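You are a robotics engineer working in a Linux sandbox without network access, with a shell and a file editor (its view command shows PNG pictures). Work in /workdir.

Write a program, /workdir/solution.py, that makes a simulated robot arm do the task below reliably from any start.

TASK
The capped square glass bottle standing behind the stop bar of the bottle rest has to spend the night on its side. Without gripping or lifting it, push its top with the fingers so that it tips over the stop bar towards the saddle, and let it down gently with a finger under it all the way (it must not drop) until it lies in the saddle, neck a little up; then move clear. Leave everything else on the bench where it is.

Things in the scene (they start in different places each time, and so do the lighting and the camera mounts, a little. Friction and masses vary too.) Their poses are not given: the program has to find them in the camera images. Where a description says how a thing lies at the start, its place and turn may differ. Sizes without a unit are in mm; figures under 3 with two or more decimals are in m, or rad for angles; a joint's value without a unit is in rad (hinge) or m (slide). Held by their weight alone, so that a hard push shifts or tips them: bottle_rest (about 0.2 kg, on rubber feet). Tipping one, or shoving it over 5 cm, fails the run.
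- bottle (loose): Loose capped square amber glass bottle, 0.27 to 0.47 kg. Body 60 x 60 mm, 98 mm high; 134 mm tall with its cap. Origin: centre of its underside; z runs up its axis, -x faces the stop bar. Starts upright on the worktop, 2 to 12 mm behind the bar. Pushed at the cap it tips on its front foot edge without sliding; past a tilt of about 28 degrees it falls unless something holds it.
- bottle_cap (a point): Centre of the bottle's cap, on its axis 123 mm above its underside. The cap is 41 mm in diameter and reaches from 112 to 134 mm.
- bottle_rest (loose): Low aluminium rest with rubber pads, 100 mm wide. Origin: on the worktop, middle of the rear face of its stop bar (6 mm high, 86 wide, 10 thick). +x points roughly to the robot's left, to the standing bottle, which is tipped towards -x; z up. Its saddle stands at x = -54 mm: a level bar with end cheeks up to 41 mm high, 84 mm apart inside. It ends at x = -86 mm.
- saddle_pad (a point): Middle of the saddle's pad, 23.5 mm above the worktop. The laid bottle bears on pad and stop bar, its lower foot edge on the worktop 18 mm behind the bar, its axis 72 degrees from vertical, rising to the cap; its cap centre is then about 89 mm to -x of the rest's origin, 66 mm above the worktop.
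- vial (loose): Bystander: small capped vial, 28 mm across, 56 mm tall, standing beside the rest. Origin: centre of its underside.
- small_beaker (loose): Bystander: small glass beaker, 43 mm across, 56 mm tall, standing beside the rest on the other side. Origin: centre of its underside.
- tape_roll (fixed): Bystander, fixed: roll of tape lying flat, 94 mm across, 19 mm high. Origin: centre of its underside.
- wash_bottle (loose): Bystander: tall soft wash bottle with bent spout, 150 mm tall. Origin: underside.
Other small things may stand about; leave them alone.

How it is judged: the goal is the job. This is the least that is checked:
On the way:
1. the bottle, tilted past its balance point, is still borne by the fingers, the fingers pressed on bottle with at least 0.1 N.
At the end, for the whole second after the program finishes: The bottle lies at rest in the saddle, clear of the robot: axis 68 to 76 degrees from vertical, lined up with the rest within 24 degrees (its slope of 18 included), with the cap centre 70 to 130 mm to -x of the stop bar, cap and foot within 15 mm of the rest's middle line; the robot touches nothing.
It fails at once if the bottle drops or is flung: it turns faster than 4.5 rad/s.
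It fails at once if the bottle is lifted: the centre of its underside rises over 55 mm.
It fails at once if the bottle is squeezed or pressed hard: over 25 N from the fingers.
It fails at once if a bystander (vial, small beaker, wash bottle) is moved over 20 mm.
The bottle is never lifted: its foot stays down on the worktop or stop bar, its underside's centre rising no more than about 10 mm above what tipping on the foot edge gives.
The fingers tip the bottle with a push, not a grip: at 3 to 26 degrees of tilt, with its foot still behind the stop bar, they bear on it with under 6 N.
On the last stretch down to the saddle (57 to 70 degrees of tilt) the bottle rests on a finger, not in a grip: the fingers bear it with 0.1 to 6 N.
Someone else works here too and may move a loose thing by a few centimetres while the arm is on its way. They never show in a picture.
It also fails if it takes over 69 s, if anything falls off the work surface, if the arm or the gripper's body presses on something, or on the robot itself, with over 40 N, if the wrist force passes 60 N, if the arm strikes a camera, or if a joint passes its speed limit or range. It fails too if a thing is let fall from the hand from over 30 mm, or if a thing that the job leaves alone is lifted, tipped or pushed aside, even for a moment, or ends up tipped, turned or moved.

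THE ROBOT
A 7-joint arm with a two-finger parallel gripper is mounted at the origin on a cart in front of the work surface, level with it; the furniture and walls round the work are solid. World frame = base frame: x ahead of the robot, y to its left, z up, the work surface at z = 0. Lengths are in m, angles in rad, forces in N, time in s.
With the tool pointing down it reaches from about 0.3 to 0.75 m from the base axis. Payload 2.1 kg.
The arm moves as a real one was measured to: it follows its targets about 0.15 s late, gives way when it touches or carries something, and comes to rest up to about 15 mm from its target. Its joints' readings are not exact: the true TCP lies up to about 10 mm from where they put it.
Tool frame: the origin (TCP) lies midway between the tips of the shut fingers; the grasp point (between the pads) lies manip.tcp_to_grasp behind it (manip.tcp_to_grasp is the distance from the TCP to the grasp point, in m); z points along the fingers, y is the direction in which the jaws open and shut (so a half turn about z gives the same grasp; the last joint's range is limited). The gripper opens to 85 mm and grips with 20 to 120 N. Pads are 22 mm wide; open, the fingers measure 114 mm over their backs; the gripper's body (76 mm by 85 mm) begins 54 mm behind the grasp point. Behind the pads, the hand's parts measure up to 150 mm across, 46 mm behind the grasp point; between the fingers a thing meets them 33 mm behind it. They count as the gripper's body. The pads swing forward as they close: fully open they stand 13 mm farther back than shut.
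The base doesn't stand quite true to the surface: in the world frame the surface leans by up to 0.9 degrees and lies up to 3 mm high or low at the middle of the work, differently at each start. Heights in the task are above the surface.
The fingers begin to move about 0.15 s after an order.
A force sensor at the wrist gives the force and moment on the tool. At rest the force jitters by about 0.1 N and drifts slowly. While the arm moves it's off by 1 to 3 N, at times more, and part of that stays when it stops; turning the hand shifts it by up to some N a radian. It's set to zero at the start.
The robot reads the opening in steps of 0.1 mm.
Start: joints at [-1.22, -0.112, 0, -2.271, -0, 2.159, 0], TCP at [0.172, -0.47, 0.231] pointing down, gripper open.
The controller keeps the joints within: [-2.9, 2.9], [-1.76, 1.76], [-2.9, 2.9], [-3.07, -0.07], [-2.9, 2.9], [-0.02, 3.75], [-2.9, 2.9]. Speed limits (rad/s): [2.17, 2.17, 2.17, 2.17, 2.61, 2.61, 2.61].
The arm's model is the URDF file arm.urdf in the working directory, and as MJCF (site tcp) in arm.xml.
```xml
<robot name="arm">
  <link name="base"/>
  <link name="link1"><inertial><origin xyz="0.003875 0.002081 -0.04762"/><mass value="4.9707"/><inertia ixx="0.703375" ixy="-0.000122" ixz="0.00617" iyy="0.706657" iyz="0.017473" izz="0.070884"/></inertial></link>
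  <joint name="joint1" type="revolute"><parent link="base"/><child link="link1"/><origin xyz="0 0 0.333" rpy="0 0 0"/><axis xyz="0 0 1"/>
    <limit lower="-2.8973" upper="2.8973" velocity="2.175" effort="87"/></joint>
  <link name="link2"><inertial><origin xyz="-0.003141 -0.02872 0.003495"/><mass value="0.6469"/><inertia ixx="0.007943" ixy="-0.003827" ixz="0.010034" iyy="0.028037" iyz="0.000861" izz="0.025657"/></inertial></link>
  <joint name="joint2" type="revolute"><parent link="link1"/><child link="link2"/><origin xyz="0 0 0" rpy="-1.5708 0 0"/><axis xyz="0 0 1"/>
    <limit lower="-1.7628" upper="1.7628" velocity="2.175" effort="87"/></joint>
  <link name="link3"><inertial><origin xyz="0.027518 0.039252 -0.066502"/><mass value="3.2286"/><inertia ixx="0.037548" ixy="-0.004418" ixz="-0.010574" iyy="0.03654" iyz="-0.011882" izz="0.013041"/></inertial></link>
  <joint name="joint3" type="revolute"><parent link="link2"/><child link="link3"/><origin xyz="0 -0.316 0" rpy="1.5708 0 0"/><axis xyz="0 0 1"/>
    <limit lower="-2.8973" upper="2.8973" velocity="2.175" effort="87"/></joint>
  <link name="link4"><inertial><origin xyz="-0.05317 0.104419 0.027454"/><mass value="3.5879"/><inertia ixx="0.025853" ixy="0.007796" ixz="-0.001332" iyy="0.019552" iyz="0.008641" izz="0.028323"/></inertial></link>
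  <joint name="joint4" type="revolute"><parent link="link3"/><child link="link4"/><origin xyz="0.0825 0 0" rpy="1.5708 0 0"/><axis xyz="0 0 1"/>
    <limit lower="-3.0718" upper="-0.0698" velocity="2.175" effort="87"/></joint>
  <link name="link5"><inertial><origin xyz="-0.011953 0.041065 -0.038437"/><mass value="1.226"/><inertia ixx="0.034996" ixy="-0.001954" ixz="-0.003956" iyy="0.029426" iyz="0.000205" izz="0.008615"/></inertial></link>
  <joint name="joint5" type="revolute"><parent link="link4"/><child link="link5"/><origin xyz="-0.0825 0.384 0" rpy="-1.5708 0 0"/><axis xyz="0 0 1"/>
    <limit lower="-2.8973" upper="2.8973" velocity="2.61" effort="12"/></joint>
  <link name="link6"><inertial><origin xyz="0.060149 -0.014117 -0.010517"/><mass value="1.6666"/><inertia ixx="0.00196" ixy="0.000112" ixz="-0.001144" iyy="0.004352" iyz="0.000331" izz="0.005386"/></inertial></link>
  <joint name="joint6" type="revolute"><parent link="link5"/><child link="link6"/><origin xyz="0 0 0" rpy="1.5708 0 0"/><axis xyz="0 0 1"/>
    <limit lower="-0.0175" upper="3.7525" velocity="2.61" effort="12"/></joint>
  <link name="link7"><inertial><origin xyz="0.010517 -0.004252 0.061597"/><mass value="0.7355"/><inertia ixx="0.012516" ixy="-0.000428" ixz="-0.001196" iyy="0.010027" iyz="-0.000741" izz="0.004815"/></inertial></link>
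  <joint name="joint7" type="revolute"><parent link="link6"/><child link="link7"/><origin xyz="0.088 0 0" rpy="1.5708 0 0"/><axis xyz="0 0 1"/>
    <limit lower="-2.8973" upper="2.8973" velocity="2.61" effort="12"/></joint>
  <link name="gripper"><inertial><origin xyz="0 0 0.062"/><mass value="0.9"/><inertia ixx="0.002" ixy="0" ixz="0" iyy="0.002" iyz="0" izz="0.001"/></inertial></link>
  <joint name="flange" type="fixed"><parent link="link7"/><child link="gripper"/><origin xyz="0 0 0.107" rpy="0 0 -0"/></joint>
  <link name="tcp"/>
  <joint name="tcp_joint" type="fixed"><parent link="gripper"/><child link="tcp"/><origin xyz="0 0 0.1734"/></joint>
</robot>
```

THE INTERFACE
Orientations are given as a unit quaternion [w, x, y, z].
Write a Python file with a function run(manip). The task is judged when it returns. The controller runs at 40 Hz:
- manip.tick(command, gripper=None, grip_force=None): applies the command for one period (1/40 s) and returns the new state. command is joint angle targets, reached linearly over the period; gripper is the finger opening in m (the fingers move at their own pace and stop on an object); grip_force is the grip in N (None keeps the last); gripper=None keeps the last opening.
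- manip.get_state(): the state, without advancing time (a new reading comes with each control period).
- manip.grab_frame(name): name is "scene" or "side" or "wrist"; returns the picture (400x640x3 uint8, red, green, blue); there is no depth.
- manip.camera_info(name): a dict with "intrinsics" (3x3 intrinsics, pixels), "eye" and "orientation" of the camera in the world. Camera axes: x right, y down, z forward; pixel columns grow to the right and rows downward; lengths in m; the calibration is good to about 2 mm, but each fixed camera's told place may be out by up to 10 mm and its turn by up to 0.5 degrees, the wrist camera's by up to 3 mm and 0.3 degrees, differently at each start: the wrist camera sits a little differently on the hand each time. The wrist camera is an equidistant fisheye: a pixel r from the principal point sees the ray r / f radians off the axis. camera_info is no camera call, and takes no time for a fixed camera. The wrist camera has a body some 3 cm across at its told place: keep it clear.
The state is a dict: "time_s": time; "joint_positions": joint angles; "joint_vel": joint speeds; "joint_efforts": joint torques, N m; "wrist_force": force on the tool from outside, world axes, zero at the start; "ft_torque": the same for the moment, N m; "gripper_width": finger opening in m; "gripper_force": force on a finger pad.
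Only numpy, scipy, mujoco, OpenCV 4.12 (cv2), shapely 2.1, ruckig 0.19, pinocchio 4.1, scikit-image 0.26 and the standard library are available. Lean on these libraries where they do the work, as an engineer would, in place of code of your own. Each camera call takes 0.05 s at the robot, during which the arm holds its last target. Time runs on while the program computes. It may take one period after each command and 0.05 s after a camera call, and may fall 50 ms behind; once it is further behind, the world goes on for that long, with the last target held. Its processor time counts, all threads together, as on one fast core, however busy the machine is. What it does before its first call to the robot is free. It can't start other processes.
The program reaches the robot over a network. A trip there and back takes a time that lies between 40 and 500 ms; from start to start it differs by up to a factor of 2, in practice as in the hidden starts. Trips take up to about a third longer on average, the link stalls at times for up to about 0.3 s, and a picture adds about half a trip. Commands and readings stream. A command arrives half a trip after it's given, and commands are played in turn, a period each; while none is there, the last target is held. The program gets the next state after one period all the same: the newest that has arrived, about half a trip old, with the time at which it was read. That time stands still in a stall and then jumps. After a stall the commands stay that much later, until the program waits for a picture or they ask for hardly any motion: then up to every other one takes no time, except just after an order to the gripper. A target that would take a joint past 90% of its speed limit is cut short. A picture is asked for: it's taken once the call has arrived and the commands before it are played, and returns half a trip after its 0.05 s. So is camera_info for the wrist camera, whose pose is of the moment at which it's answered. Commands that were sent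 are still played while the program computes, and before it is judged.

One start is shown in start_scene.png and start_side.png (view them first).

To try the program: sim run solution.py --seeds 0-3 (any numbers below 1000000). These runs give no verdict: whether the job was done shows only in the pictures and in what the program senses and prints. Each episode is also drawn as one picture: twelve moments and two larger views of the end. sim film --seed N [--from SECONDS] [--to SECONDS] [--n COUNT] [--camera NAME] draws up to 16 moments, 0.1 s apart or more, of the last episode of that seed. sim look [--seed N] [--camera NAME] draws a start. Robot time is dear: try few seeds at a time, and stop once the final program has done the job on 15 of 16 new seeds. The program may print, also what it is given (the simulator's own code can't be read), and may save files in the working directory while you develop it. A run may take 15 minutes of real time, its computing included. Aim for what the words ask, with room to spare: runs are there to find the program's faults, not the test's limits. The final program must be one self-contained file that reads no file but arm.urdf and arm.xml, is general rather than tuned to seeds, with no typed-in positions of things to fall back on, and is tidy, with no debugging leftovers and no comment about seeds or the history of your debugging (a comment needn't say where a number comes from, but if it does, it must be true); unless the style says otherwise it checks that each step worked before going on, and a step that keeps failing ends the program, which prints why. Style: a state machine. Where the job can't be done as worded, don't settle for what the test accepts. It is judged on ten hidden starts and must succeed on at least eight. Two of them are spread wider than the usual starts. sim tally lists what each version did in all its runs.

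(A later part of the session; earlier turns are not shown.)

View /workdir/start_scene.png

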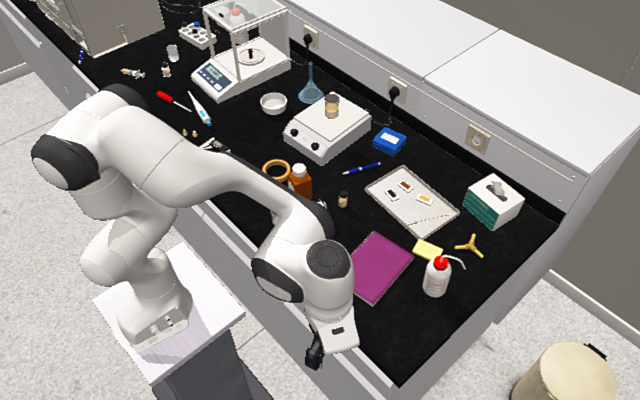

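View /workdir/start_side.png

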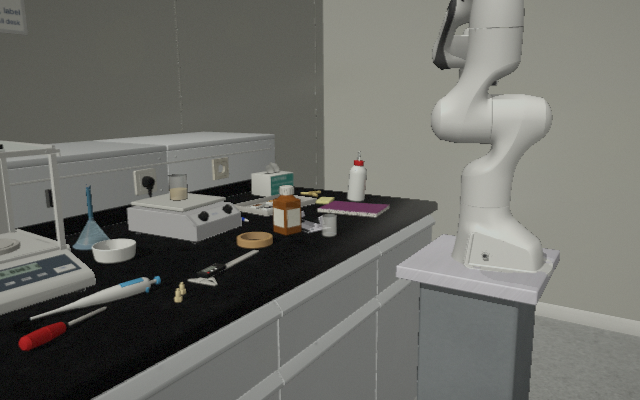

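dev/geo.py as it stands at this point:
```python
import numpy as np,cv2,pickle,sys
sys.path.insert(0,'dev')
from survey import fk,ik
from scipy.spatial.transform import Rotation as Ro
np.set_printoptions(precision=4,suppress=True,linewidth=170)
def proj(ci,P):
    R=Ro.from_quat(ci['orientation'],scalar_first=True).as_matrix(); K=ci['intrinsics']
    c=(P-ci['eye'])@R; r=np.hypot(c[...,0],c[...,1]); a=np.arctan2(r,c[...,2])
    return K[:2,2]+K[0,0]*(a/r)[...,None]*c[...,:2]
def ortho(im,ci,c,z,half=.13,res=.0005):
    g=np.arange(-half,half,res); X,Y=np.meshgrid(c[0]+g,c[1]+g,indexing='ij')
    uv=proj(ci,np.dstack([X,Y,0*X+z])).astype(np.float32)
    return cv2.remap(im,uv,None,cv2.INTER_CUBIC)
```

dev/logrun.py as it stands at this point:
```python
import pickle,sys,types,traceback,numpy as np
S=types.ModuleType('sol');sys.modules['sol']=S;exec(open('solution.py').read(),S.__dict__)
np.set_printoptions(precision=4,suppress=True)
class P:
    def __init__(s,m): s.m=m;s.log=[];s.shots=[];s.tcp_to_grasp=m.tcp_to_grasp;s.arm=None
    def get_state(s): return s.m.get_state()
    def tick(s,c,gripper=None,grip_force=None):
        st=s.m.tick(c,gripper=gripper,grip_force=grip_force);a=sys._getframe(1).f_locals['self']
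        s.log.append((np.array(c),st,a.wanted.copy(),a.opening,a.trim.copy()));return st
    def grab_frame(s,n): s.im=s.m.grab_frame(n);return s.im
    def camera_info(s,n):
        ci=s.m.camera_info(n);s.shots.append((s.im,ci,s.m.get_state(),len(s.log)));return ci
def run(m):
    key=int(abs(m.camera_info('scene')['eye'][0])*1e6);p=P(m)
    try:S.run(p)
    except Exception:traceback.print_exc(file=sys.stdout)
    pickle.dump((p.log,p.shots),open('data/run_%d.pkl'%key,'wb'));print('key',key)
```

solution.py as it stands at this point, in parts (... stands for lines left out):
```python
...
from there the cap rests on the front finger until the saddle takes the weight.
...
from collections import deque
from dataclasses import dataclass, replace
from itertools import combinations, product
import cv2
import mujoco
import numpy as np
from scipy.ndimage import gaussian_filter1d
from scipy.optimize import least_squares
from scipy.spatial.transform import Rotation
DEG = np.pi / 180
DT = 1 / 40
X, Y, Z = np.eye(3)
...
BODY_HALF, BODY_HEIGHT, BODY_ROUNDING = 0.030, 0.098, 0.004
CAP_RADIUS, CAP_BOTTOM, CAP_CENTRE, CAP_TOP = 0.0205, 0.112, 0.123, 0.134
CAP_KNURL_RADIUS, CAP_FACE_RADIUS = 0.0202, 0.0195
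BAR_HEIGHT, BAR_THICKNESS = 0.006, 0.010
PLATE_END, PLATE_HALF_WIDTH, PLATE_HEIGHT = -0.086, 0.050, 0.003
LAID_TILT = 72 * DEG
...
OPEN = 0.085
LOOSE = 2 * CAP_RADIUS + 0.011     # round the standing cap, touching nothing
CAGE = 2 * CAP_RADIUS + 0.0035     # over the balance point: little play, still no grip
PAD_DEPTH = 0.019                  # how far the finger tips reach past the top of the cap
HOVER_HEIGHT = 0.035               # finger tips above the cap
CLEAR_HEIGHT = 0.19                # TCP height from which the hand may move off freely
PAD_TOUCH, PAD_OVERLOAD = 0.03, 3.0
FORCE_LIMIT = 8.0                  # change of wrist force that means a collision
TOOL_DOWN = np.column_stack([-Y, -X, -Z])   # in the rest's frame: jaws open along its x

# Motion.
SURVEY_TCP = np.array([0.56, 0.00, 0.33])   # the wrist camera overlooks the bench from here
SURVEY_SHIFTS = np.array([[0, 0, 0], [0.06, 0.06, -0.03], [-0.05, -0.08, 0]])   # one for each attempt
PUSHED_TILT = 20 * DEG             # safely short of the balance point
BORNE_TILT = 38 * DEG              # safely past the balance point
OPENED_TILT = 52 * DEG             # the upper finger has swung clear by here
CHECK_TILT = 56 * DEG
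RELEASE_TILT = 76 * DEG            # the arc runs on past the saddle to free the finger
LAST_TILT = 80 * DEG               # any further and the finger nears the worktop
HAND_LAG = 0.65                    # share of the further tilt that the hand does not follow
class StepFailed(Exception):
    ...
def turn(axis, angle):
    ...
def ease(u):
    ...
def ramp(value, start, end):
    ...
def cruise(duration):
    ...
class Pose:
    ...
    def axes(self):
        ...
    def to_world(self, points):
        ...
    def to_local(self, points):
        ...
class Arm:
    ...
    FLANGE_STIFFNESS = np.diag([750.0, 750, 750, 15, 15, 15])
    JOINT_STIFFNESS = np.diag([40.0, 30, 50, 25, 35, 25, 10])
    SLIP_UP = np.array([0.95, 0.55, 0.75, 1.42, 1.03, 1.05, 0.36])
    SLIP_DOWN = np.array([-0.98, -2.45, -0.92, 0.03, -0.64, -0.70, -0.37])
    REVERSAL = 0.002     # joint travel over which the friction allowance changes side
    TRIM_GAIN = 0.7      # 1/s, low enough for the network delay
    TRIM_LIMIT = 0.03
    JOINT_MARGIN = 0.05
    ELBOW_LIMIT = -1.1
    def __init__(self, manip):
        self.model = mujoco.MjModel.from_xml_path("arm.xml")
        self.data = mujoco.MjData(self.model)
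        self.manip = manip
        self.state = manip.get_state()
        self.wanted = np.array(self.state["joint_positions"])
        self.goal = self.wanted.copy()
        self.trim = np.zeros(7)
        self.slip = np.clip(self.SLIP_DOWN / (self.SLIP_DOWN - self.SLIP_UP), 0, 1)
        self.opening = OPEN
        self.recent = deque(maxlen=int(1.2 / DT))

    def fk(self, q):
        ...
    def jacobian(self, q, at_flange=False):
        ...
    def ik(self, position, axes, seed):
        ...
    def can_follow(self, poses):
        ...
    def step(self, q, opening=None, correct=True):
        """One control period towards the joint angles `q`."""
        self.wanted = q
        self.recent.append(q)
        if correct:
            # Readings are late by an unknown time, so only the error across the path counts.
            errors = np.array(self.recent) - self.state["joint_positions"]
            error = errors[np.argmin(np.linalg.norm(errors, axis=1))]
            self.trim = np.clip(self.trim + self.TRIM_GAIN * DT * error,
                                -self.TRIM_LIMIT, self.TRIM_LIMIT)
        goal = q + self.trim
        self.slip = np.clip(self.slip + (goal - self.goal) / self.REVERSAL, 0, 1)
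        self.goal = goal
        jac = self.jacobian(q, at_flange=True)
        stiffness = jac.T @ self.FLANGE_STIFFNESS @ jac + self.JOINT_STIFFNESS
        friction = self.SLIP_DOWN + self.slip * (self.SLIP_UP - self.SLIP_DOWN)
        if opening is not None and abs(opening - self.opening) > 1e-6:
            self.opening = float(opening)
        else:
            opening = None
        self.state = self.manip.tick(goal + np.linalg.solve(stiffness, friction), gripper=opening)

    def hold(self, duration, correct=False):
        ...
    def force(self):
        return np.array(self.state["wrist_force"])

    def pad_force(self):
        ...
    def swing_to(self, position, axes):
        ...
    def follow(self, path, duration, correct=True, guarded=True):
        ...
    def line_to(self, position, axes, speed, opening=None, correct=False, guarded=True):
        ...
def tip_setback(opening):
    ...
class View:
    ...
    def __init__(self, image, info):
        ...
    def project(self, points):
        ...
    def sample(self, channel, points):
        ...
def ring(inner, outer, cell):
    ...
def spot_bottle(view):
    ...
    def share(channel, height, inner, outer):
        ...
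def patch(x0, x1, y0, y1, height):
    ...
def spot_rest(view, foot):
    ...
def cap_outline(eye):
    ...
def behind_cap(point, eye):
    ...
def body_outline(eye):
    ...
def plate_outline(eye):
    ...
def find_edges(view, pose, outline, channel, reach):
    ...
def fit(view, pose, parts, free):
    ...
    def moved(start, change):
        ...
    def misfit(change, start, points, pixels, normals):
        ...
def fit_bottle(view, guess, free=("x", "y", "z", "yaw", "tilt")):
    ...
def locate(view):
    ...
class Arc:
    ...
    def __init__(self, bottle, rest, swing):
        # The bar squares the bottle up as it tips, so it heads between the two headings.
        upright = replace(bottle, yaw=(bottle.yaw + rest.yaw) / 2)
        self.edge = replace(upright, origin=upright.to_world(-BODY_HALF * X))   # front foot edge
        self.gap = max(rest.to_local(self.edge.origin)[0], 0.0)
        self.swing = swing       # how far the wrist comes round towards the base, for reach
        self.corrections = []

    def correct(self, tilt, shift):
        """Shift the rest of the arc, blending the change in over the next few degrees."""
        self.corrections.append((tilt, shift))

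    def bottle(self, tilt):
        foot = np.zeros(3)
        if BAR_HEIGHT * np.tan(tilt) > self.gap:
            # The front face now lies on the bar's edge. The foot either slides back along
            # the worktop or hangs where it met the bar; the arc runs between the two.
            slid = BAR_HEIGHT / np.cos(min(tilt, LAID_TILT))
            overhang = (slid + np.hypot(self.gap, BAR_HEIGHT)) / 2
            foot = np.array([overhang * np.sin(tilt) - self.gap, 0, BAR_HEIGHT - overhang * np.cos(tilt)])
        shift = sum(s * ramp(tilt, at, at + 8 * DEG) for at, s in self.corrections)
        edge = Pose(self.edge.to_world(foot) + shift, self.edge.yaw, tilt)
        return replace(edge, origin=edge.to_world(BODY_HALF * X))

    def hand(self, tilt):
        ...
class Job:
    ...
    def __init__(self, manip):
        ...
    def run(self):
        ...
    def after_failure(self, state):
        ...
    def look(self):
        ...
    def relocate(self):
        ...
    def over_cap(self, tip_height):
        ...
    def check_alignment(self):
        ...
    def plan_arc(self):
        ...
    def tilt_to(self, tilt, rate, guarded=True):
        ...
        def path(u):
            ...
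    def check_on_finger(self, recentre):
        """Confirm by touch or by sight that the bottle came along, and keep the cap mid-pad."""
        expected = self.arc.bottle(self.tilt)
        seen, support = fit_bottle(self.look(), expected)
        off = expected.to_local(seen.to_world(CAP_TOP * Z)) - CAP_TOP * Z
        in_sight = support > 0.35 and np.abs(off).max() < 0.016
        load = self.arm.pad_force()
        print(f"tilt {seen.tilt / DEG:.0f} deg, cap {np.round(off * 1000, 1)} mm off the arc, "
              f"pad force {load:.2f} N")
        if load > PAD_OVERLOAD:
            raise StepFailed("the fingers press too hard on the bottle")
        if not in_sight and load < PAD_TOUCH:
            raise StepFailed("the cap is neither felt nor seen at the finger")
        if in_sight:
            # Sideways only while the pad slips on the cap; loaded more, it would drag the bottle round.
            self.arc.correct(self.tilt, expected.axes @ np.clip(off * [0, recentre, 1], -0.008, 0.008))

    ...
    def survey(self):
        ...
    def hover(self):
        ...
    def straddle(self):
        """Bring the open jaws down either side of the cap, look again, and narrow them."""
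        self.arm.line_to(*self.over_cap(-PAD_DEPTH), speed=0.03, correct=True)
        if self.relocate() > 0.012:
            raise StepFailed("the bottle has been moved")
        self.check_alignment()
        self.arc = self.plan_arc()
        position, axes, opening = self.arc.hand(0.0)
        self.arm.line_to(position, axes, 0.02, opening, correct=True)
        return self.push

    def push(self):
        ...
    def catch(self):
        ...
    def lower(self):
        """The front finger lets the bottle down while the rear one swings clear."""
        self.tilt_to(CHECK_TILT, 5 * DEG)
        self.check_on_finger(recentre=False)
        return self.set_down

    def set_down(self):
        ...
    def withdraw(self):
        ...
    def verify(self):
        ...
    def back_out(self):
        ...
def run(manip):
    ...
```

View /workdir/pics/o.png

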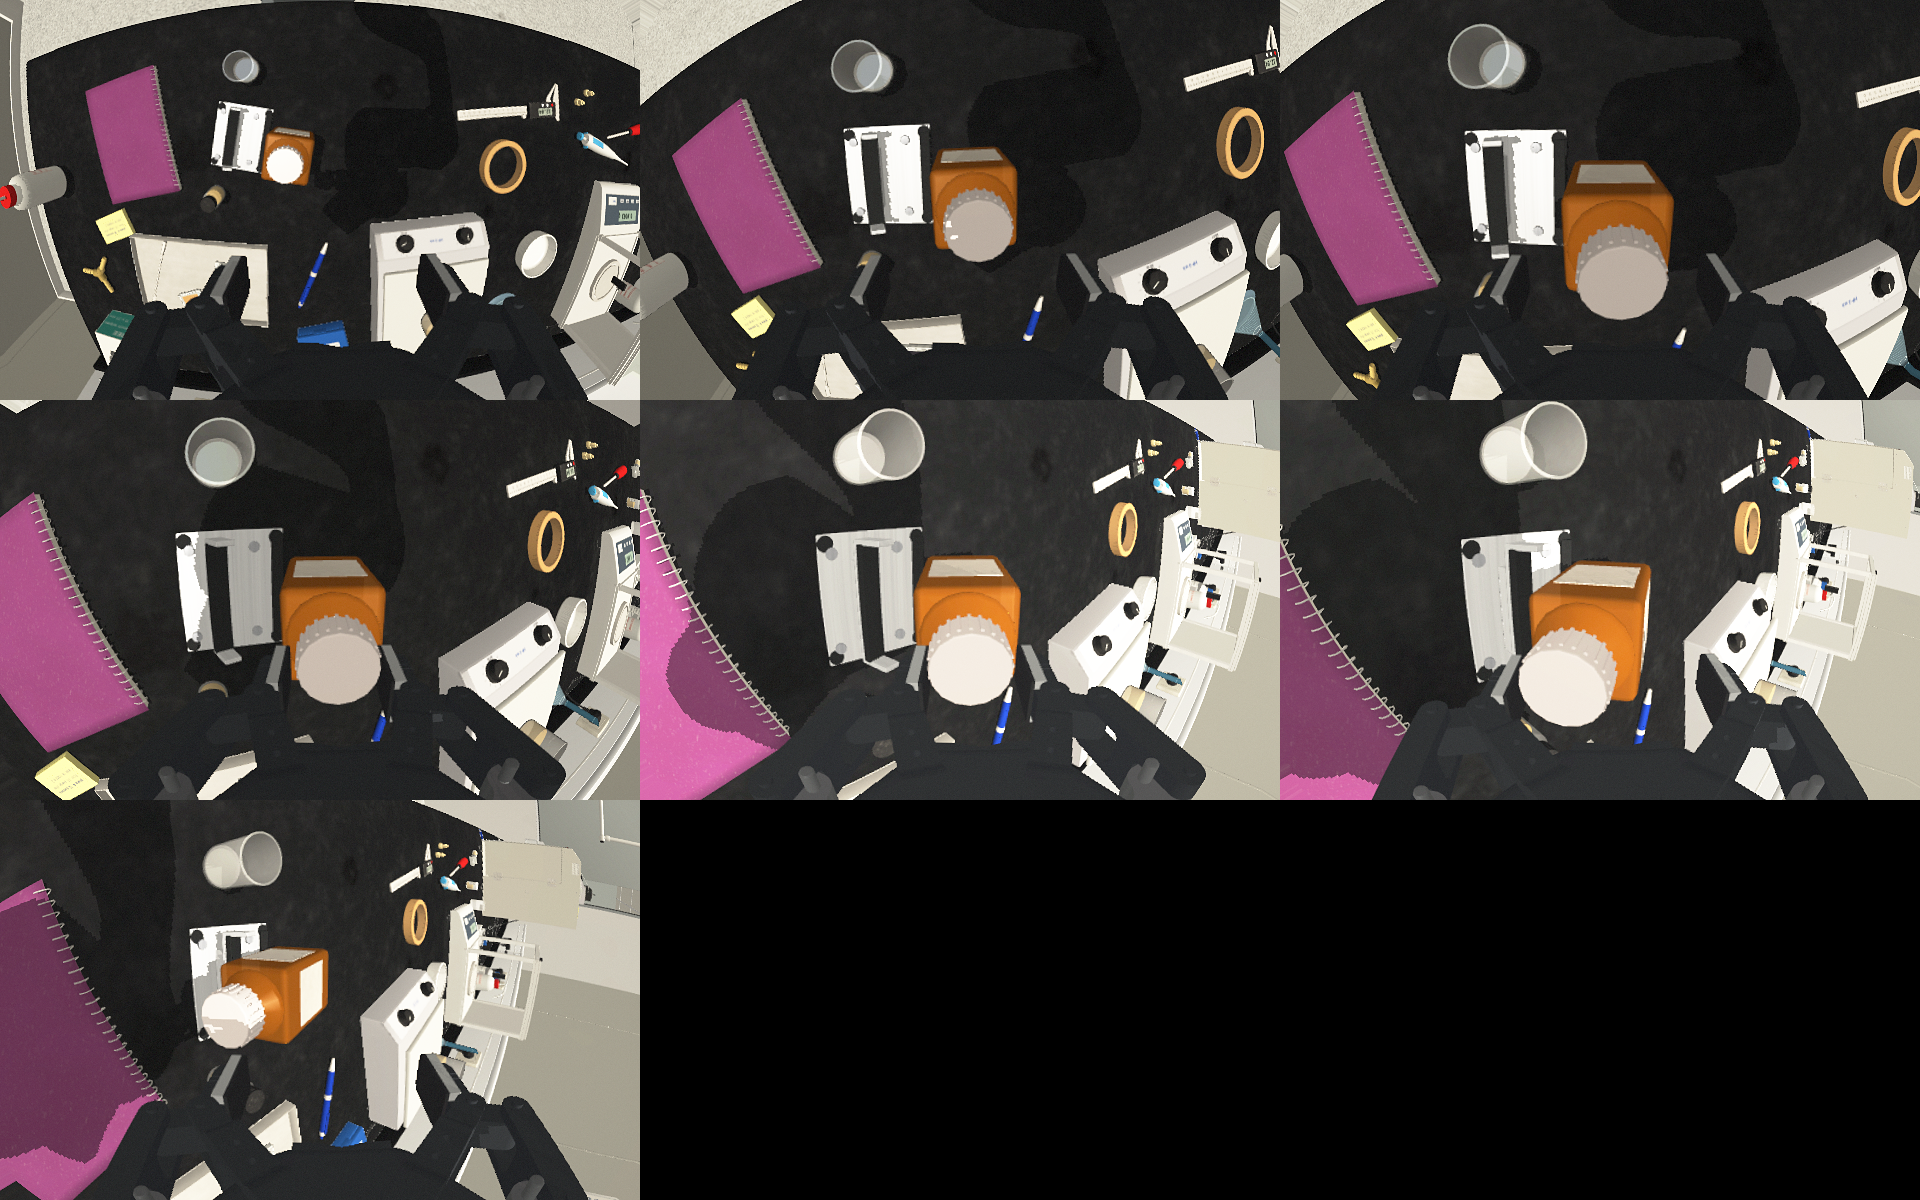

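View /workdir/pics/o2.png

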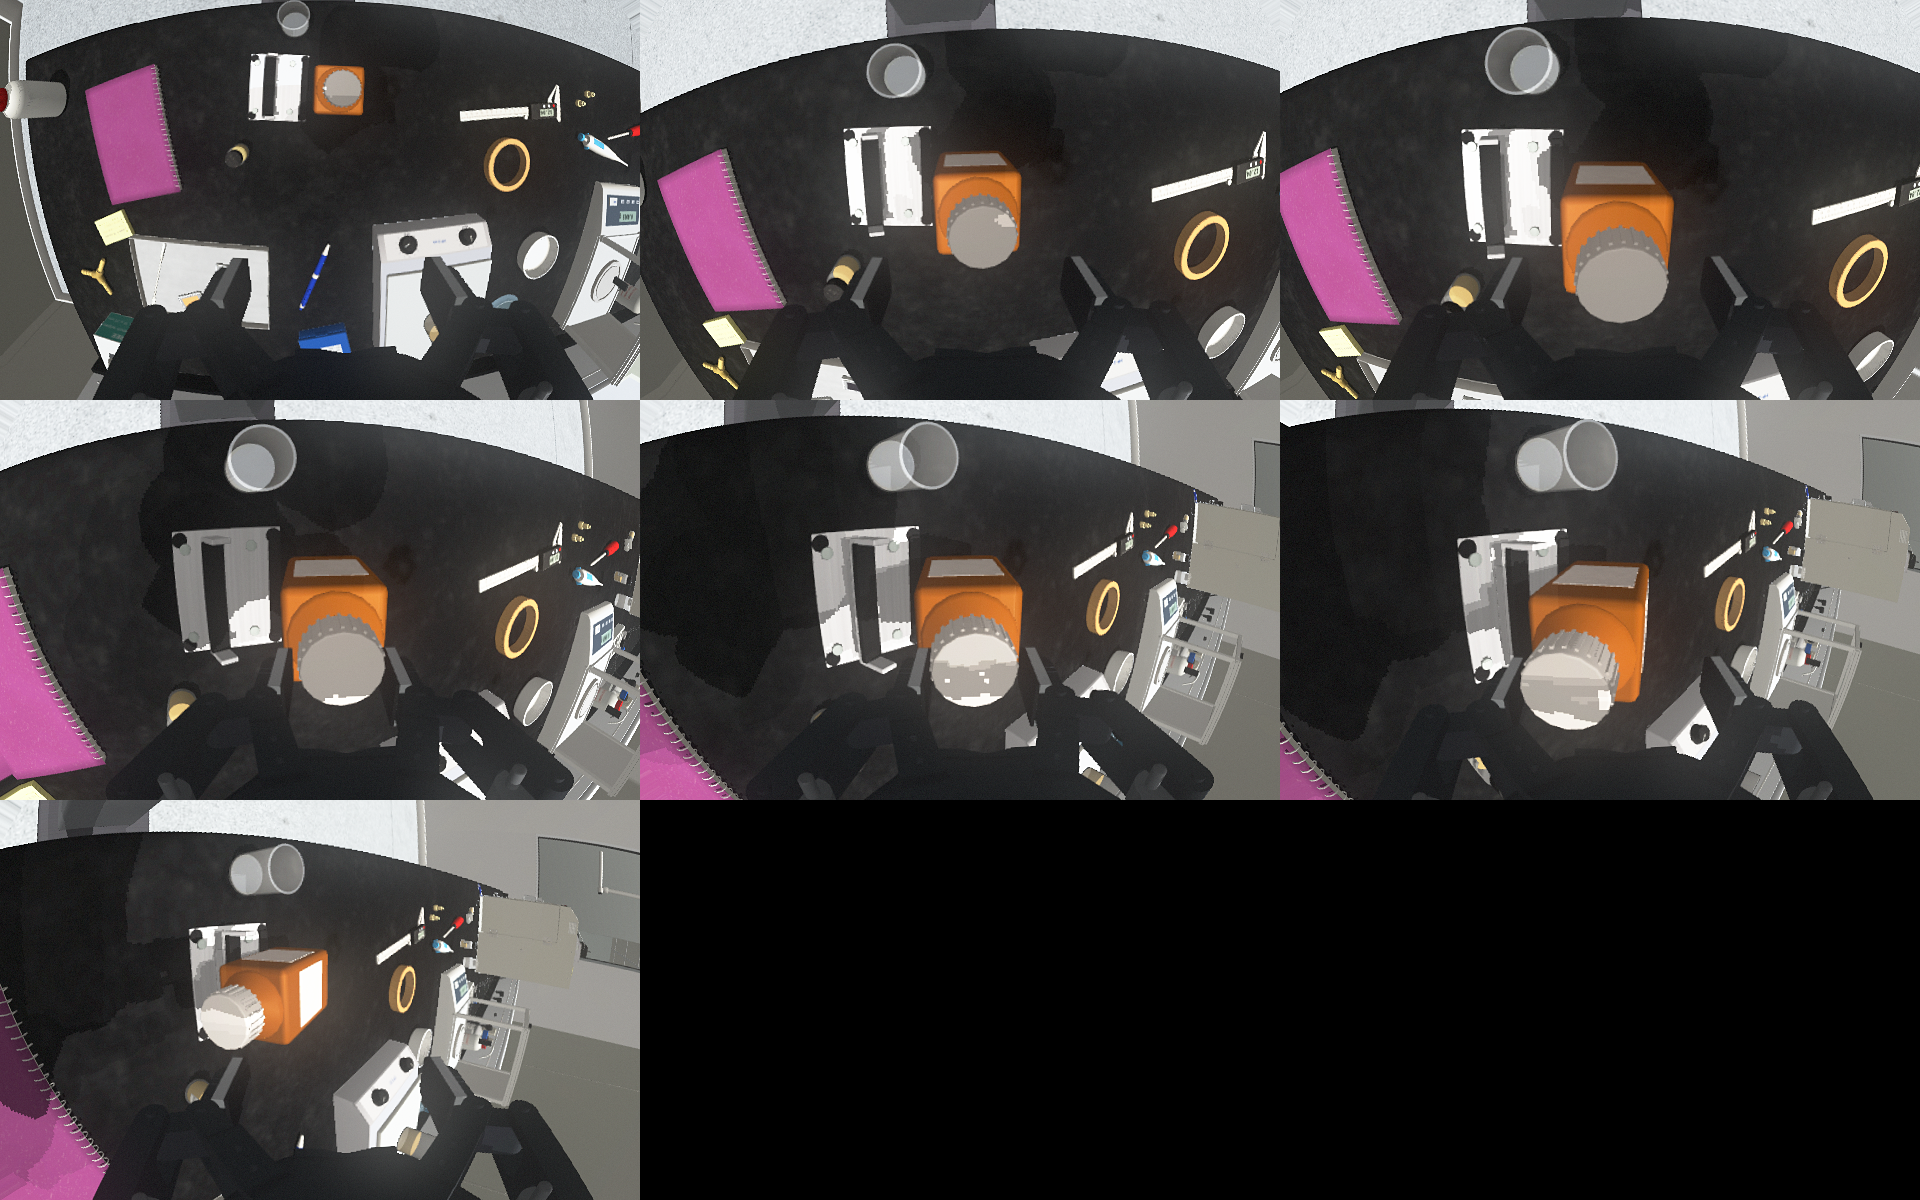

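```bash
cd /workdir; cat > dev/pk.py <<'E'
from geo import *
for key in sys.argv[1:]:
    log,sh=pickle.load(open('data/run_%s.pkl'%key,'rb'))
    F=np.array([l[1]['wrist_force'] for l in log]);g=np.array([l[1]['gripper_force'] for l in log]);t=np.array([l[1]['time_s'] for l in log])
    from scipy.ndimage import median_filter
    d=np.linalg.norm(F-median_filter(F,(41,1)),axis=1);i=np.argmax(d)
    print(key,'shots',[s[3] for s in sh],'peak',i,t[i],d[i],'pad max',g.max(),np.argmax(g))
    for k in range(max(i-5,0),i+6):print('  ',k,round(t[k],3),F[k],round(g[k],2),fk(log[k][1]['joint_positions'])[0],log[k][1]['joint_vel'])
E
python dev/pk.py 140797 139265 106964
```

```text
140797 shots [101, 223, 338, 552, 718, 908, 1298] peak 51 1.2083 7.190423395792947 pad max 0.564052693080157 1059
   46 1.092 [-0.2174 -2.3028 -0.2745] 0.0 [ 0.3446 -0.3904  0.2594] [ 0.4524  0.0823  0.5121  0.2984  0.0545 -0.202   0.009 ]
   47 1.117 [ 0.6786 -0.647  -0.0724] 0.0 [ 0.3549 -0.3829  0.2613] [ 0.4528  0.0818  0.5106  0.2959  0.0457 -0.2008  0.0292]
   48 1.142 [3.7021 1.5552 0.8737] 0.0 [ 0.3645 -0.3756  0.263 ] [ 0.4223  0.0714  0.4555  0.2663  0.0059 -0.1839  0.0898]
   49 1.158 [4.4224 0.3139 1.985 ] 0.0 [ 0.3701 -0.371   0.2641] [ 0.3855  0.0574  0.4004  0.2336  0.0043 -0.1663  0.1074]
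   50 1.183 [5.333  3.28   0.9708] 0.0 [ 0.3771 -0.3651  0.2654] [ 0.313   0.0371  0.2999  0.1743  0.0028 -0.1433  0.0864]
   51 1.208 [ 5.1872  4.4287 -0.2774] 0.0 [ 0.3821 -0.3605  0.2664] [ 0.2259  0.0172  0.1972  0.117   0.0009 -0.1206  0.0294]
   52 1.242 [ 1.3713  0.8505 -0.2363] 0.0 [ 0.3863 -0.3563  0.2674] [ 0.1354  0.0071  0.116   0.0842  0.0003 -0.1109  0.0012]
   53 1.267 [-0.4815 -0.6765 -1.0479] 0.0 [ 0.3887 -0.3538  0.268 ] [ 0.1105  0.016   0.1263  0.0952 -0.0006 -0.1144 -0.0316]
   54 1.275 [-0.7863 -1.617  -0.681 ] 0.0 [ 0.3895 -0.353   0.2682] [ 0.1139  0.0209  0.1422  0.1072 -0.0012 -0.1171 -0.0545]
   55 1.283 [-1.4008 -1.7004 -0.4239] 0.0 [ 0.3904 -0.3521  0.2685] [ 0.1161  0.0295  0.1584  0.1186 -0.0025 -0.1205 -0.0732]
   56 1.308 [-2.2935 -3.2235  0.7389] 0.0 [ 0.3936 -0.349   0.2693] [ 0.154   0.0459  0.2265  0.1586  0.004  -0.131  -0.0995]
139265 shots [101, 229, 342, 556, 722, 912, 1302] peak 46 1.075 5.316337874423195 pad max 0.44422593782655895 1072
   41 0.933 [-0.4821 -1.0875 -1.2207] 0.0 [ 0.2774 -0.4304  0.2482] [ 0.3747  0.0664  0.4197  0.2387  0.0422 -0.1567  0.0231]
   42 0.958 [ 0.873  -0.5691 -2.1175] 0.0 [ 0.2869 -0.4256  0.2497] [ 0.3893  0.0692  0.438   0.2501  0.0448 -0.166   0.0201]
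   43 1.0 [ 0.9688 -1.4583  0.1695] 0.0 [ 0.3032 -0.4167  0.2524] [ 0.4095  0.0724  0.46    0.2677  0.0509 -0.1751  0.0178]
   44 1.042 [ 0.6161 -1.6731  1.1216] 0.0 [ 0.3201 -0.4067  0.2552] [ 0.424   0.0768  0.4875  0.2778  0.053  -0.1831  0.022 ]
   45 1.05 [ 0.42   -0.6969  1.6704] 0.0 [ 0.3234 -0.4046  0.2558] [ 0.424   0.0771  0.4784  0.2774  0.0456 -0.1817  0.0325]
   46 1.075 [ 4.4343  1.3145 -0.219 ] 0.0 [ 0.3329 -0.3985  0.2574] [ 0.4002  0.0664  0.4298  0.2496  0.0068 -0.1706  0.0925]
   47 1.108 [3.5138 1.8303 1.8711] 0.0 [ 0.3437 -0.391   0.2593] [ 0.34    0.0528  0.3447  0.2024 -0.0008 -0.1561  0.0631]
   48 1.142 [1.7724 0.821  0.2708] 0.0 [ 0.3528 -0.3841  0.261 ] [ 0.3006  0.0493  0.3191  0.1921  0.0016 -0.1581 -0.0019]
   49 1.167 [-0.3255 -1.2248 -0.9468] 0.0 [ 0.3593 -0.379   0.2622] [ 0.2971  0.0512  0.3313  0.2006  0.0131 -0.1612 -0.0006]
   50 1.192 [-2.4401 -2.9771 -1.2205] 0.0 [ 0.3661 -0.3736  0.2635] [ 0.3051  0.0583  0.3597  0.2156  0.0284 -0.1677 -0.0017]
   51 1.208 [-2.0755 -3.9592 -0.3832] 0.0 [ 0.3708 -0.3697  0.2645] [ 0.3207  0.0638  0.3868  0.2316  0.0357 -0.1706 -0.0019]
106964 shots [101, 235, 353, 567, 733, 923, 1313] peak 60 1.4333 5.6243821084772865 pad max 0.5650302115827799 1073
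   55 1.292 [ 0.6514 -0.8951  2.0576] 0.0 [ 0.4168 -0.3281  0.2731] [ 0.4973  0.0896  0.5621  0.3276  0.0152 -0.229   0.0192]
   56 1.325 [1.775  0.0778 1.059 ] 0.0 [ 0.4297 -0.3141  0.2759] [ 0.4999  0.0896  0.563   0.3291  0.0091 -0.2329  0.0204]
   57 1.35 [ 0.8958 -0.1145  1.0342] 0.0 [ 0.439  -0.3033  0.278 ] [ 0.5002  0.0874  0.5647  0.3319  0.0048 -0.2318  0.0236]
   58 1.375 [2.621  1.4642 1.0644] 0.0 [ 0.4481 -0.2921  0.28  ] [ 0.5     0.0864  0.5653  0.3286  0.0066 -0.234   0.0217]
   59 1.408 [ 2.8383  0.777  -0.3526] 0.0 [ 0.4597 -0.2769  0.2828] [ 0.4979  0.0889  0.5636  0.3257  0.0021 -0.2328  0.0191]
   60 1.433 [ 5.2931  2.4261 -2.5228] 0.0 [ 0.468  -0.2652  0.2849] [ 0.497   0.0872  0.5582  0.3259  0.0022 -0.2323  0.0167]
   61 1.45 [ 3.8683  1.9993 -0.8771] 0.0 [ 0.4733 -0.2573  0.2863] [ 0.4935  0.0845  0.5555  0.3243  0.0002 -0.2359  0.0107]
   62 1.458 [ 2.8161  2.5835 -1.7101] 0.0 [ 0.4759 -0.2534  0.287 ] [ 0.4914  0.0842  0.5543  0.3212 -0.0006 -0.2329  0.0127]
   63 1.467 [ 2.243   2.148  -1.7279] 0.0 [ 0.4784 -0.2494  0.2877] [ 0.4904  0.0825  0.5509  0.3208  0.0008 -0.2324  0.0103]
   64 1.492 [1.1248 1.3242 0.5472] 0.0 [ 0.4858 -0.2374  0.2898] [ 0.4831  0.0815  0.5438  0.3196  0.0019 -0.2308  0.0063]
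   65 1.517 [ 1.7908 -0.5909  0.748 ] 0.0 [ 0.4928 -0.2253  0.2918] [ 0.4765  0.0768  0.5374  0.3134  0.002  -0.2309  0.0034]
```

```bash
cd /workdir; python - <<'E'
s=open('solution.py').read()
def rep(a,b):
    global s
    assert a in s,a
    s=s.replace(a,b)
rep("FORCE_LIMIT = 8.0 ","FORCE_LIMIT = 6.0 ")
rep('''        self.recent = deque(maxlen=int(1.2 / DT))
''','''        self.recent = deque(maxlen=int(1.2 / DT))
        self.forces = deque([self.state["wrist_force"]], maxlen=5)
''')
rep('''gripper=opening)
''','''gripper=opening)
        self.forces.append(self.state["wrist_force"])
''')
rep('''        return np.array(self.state["wrist_force"])
''','''        """Wrist force without the brief jolts that a stalled link gives."""
        return np.median(self.forces, axis=0)
''')
rep("self.over_cap(-PAD_DEPTH), speed=0.03","self.over_cap(-PAD_DEPTH), speed=0.02")
rep('''    def correct(self, tilt, shift):
        """Shift the rest of the arc, blending the change in over the next few degrees."""
        self.corrections.append((tilt, shift))
''','''    def correct(self, shift, start, span):
        """Shift the arc from the tilt `start` on, blending the change in over `span`."""
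        self.corrections.append((shift, start, start + span))
''')
rep("sum(s * ramp(tilt, at, at + 8 * DEG) for at, s in self.corrections)","sum(s * ramp(tilt, start, end) for s, start, end in self.corrections)")
rep('''            # Sideways only while the pad slips on the cap; loaded more, it would drag the bottle round.
            self.arc.correct(self.tilt, expected.axes @ np.clip(off * [0, recentre, 1], -0.008, 0.008))
''','''            # Sideways only while the lightly loaded pad slips on the cap.
            shift = np.clip(off * [0, recentre, 1], -0.008, 0.008)
            self.arc.correct(expected.axes @ shift, self.tilt, 8 * DEG)

    def steer_to_middle(self):
        """If the bottle stood askew, let the loaded pad draw its cap towards the middle line."""
        aside = self.rest.to_local(self.bottle.to_world(-0.125 * X))[1]
        shift = -np.sign(aside) * np.clip(abs(aside) - 0.003, 0.0, 0.005)
        self.arc.correct(self.rest.axes @ (shift * Y), 46 * DEG, 20 * DEG)
''')
rep('''        self.tilt_to(CHECK_TILT, 5 * DEG)
''','''        self.steer_to_middle()
        self.tilt_to(CHECK_TILT, 5 * DEG)
''')
open('solution.py','w').write(s)
E
for s in 0 1 2 3 4 10 11 16; do sim film --seed $s --from 0 --to 11 --n 2 --camera side; done
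```

```text
picture: /workdir/pics/part_1_0.png
picture: /workdir/pics/part_2_1.png
picture: /workdir/pics/part_3_2.png
picture: /workdir/pics/part_4_3.png
picture: /workdir/pics/part_5_4.png
picture: /workdir/pics/part_6_10.png
picture: /workdir/pics/part_7_11.png
picture: /workdir/pics/part_8_16.png
```

```bash
cd /workdir; python -c "
import cv2,numpy as np,glob
r=[]
for f in sorted(glob.glob('pics/part_[1-8]_*')):
    a=cv2.imread(f);w=a.shape[1]//2 if a.shape[1]<1100 else 400;print(a.shape)
    r.append(cv2.resize(np.hstack([a[95:195,110:290],a[95:195,w+110:w+290]]),None,fx=2.5,fy=2.5))
cv2.imwrite('pics/o.png',np.vstack([np.hstack(r[i:i+2]) for i in range(0,8,2)]))"
```

View /workdir/pics/o.png

```text
(450, 1200, 3)
(450, 1200, 3)
(450, 1200, 3)
(450, 1200, 3)
(450, 1200, 3)
(450, 1200, 3)
(450, 1200, 3)
(450, 1200, 3)
```

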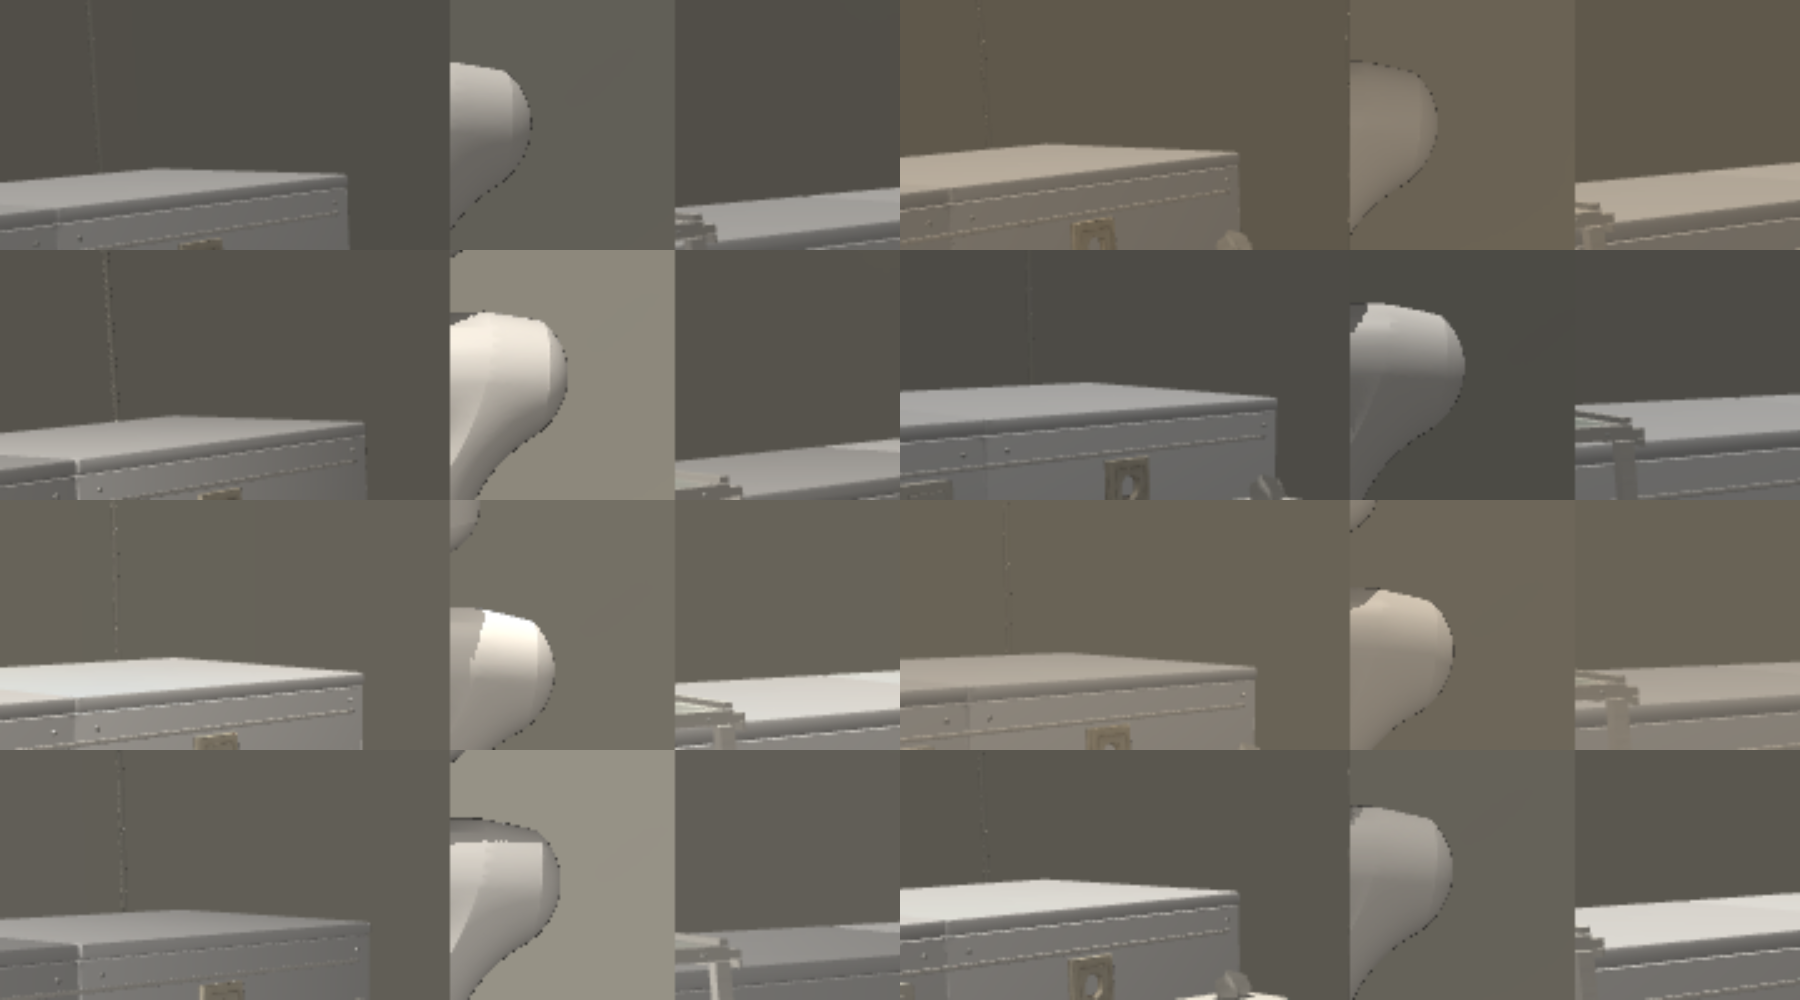

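```bash
cd /workdir; python -c "
import cv2,numpy as np,glob
r=[]
for f in sorted(glob.glob('pics/part_[1-8]_*')):
    a=cv2.imread(f);w=600
    r.append(cv2.resize(np.hstack([a[160:290,200:420],a[160:290,w+200:w+420]]),None,fx=2,fy=2))
cv2.imwrite('pics/o.png',np.vstack([np.hstack(r[i:i+2]) for i in range(0,8,2)]))"; sim run dev/logrun.py --seeds 16,20,21
```

View /workdir/pics/o.png

```text
seed 16: ran (39.93 s, 1.52 s of it while the program computed)
  peaks (forces smoothed over 0.04 s; joint_speed as a share of its limit): {'wrist_N': 3.09, 'joint_speed': 0.28}
  printed:
    tilt 17 deg, cap [ 3.6  2.1 -0.9] mm off the arc, pad force 0.11 N
    tilt 35 deg, cap [ 1.9  1.9 -0. ] mm off the arc, pad force 0.14 N
    tilt 54 deg, cap [0.8 0.4 0.4] mm off the arc, pad force 0.31 N
    Done: tilt 70.8 deg, cap 91 mm beyond the bar, cap and foot -5 and -6 mm off the middle line.
    key 139265
seed 20: ran (40.93 s, 1.68 s of it while the program computed)
  peaks (forces smoothed over 0.04 s; joint_speed as a share of its limit): {'wrist_N': 1.47, 'joint_speed': 0.26}
  printed:
    tilt 16 deg, cap [4.2 2.8 0.1] mm off the arc, pad force 0.13 N
    tilt 35 deg, cap [ 2.5  1.8 -0.2] mm off the arc, pad force 0.16 N
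    tilt 54 deg, cap [ 1.3  0.5 -1. ] mm off the arc, pad force 0.34 N
    Done: tilt 70.3 deg, cap 90 mm beyond the bar, cap and foot -4 and -5 mm off the middle line.
    key 162149
seed 21: ran (39.67 s, 1.52 s of it while the program computed)
  peaks (forces smoothed over 0.04 s; joint_speed as a share of its limit): {'wrist_N': 1.54, 'joint_speed': 0.26}
  printed:
    tilt 17 deg, cap [ 4.1  3.2 -1.2] mm off the arc, pad force 0.12 N
    tilt 35 deg, cap [ 2.9  3.7 -0.1] mm off the arc, pad force 0.16 N
    tilt 54 deg, cap [ 1.2  1.9 -0.3] mm off the arc, pad force 0.41 N
    Done: tilt 70.7 deg, cap 91 mm beyond the bar, cap and foot 4 and 4 mm off the middle line.
    key 127836
seed 16 drawn, picture: /workdir/pics/film_14_16.png
seed 20 drawn, picture: /workdir/pics/film_14_20.png
seed 21 drawn, picture: /workdir/pics/film_14_21.png
3 run
```

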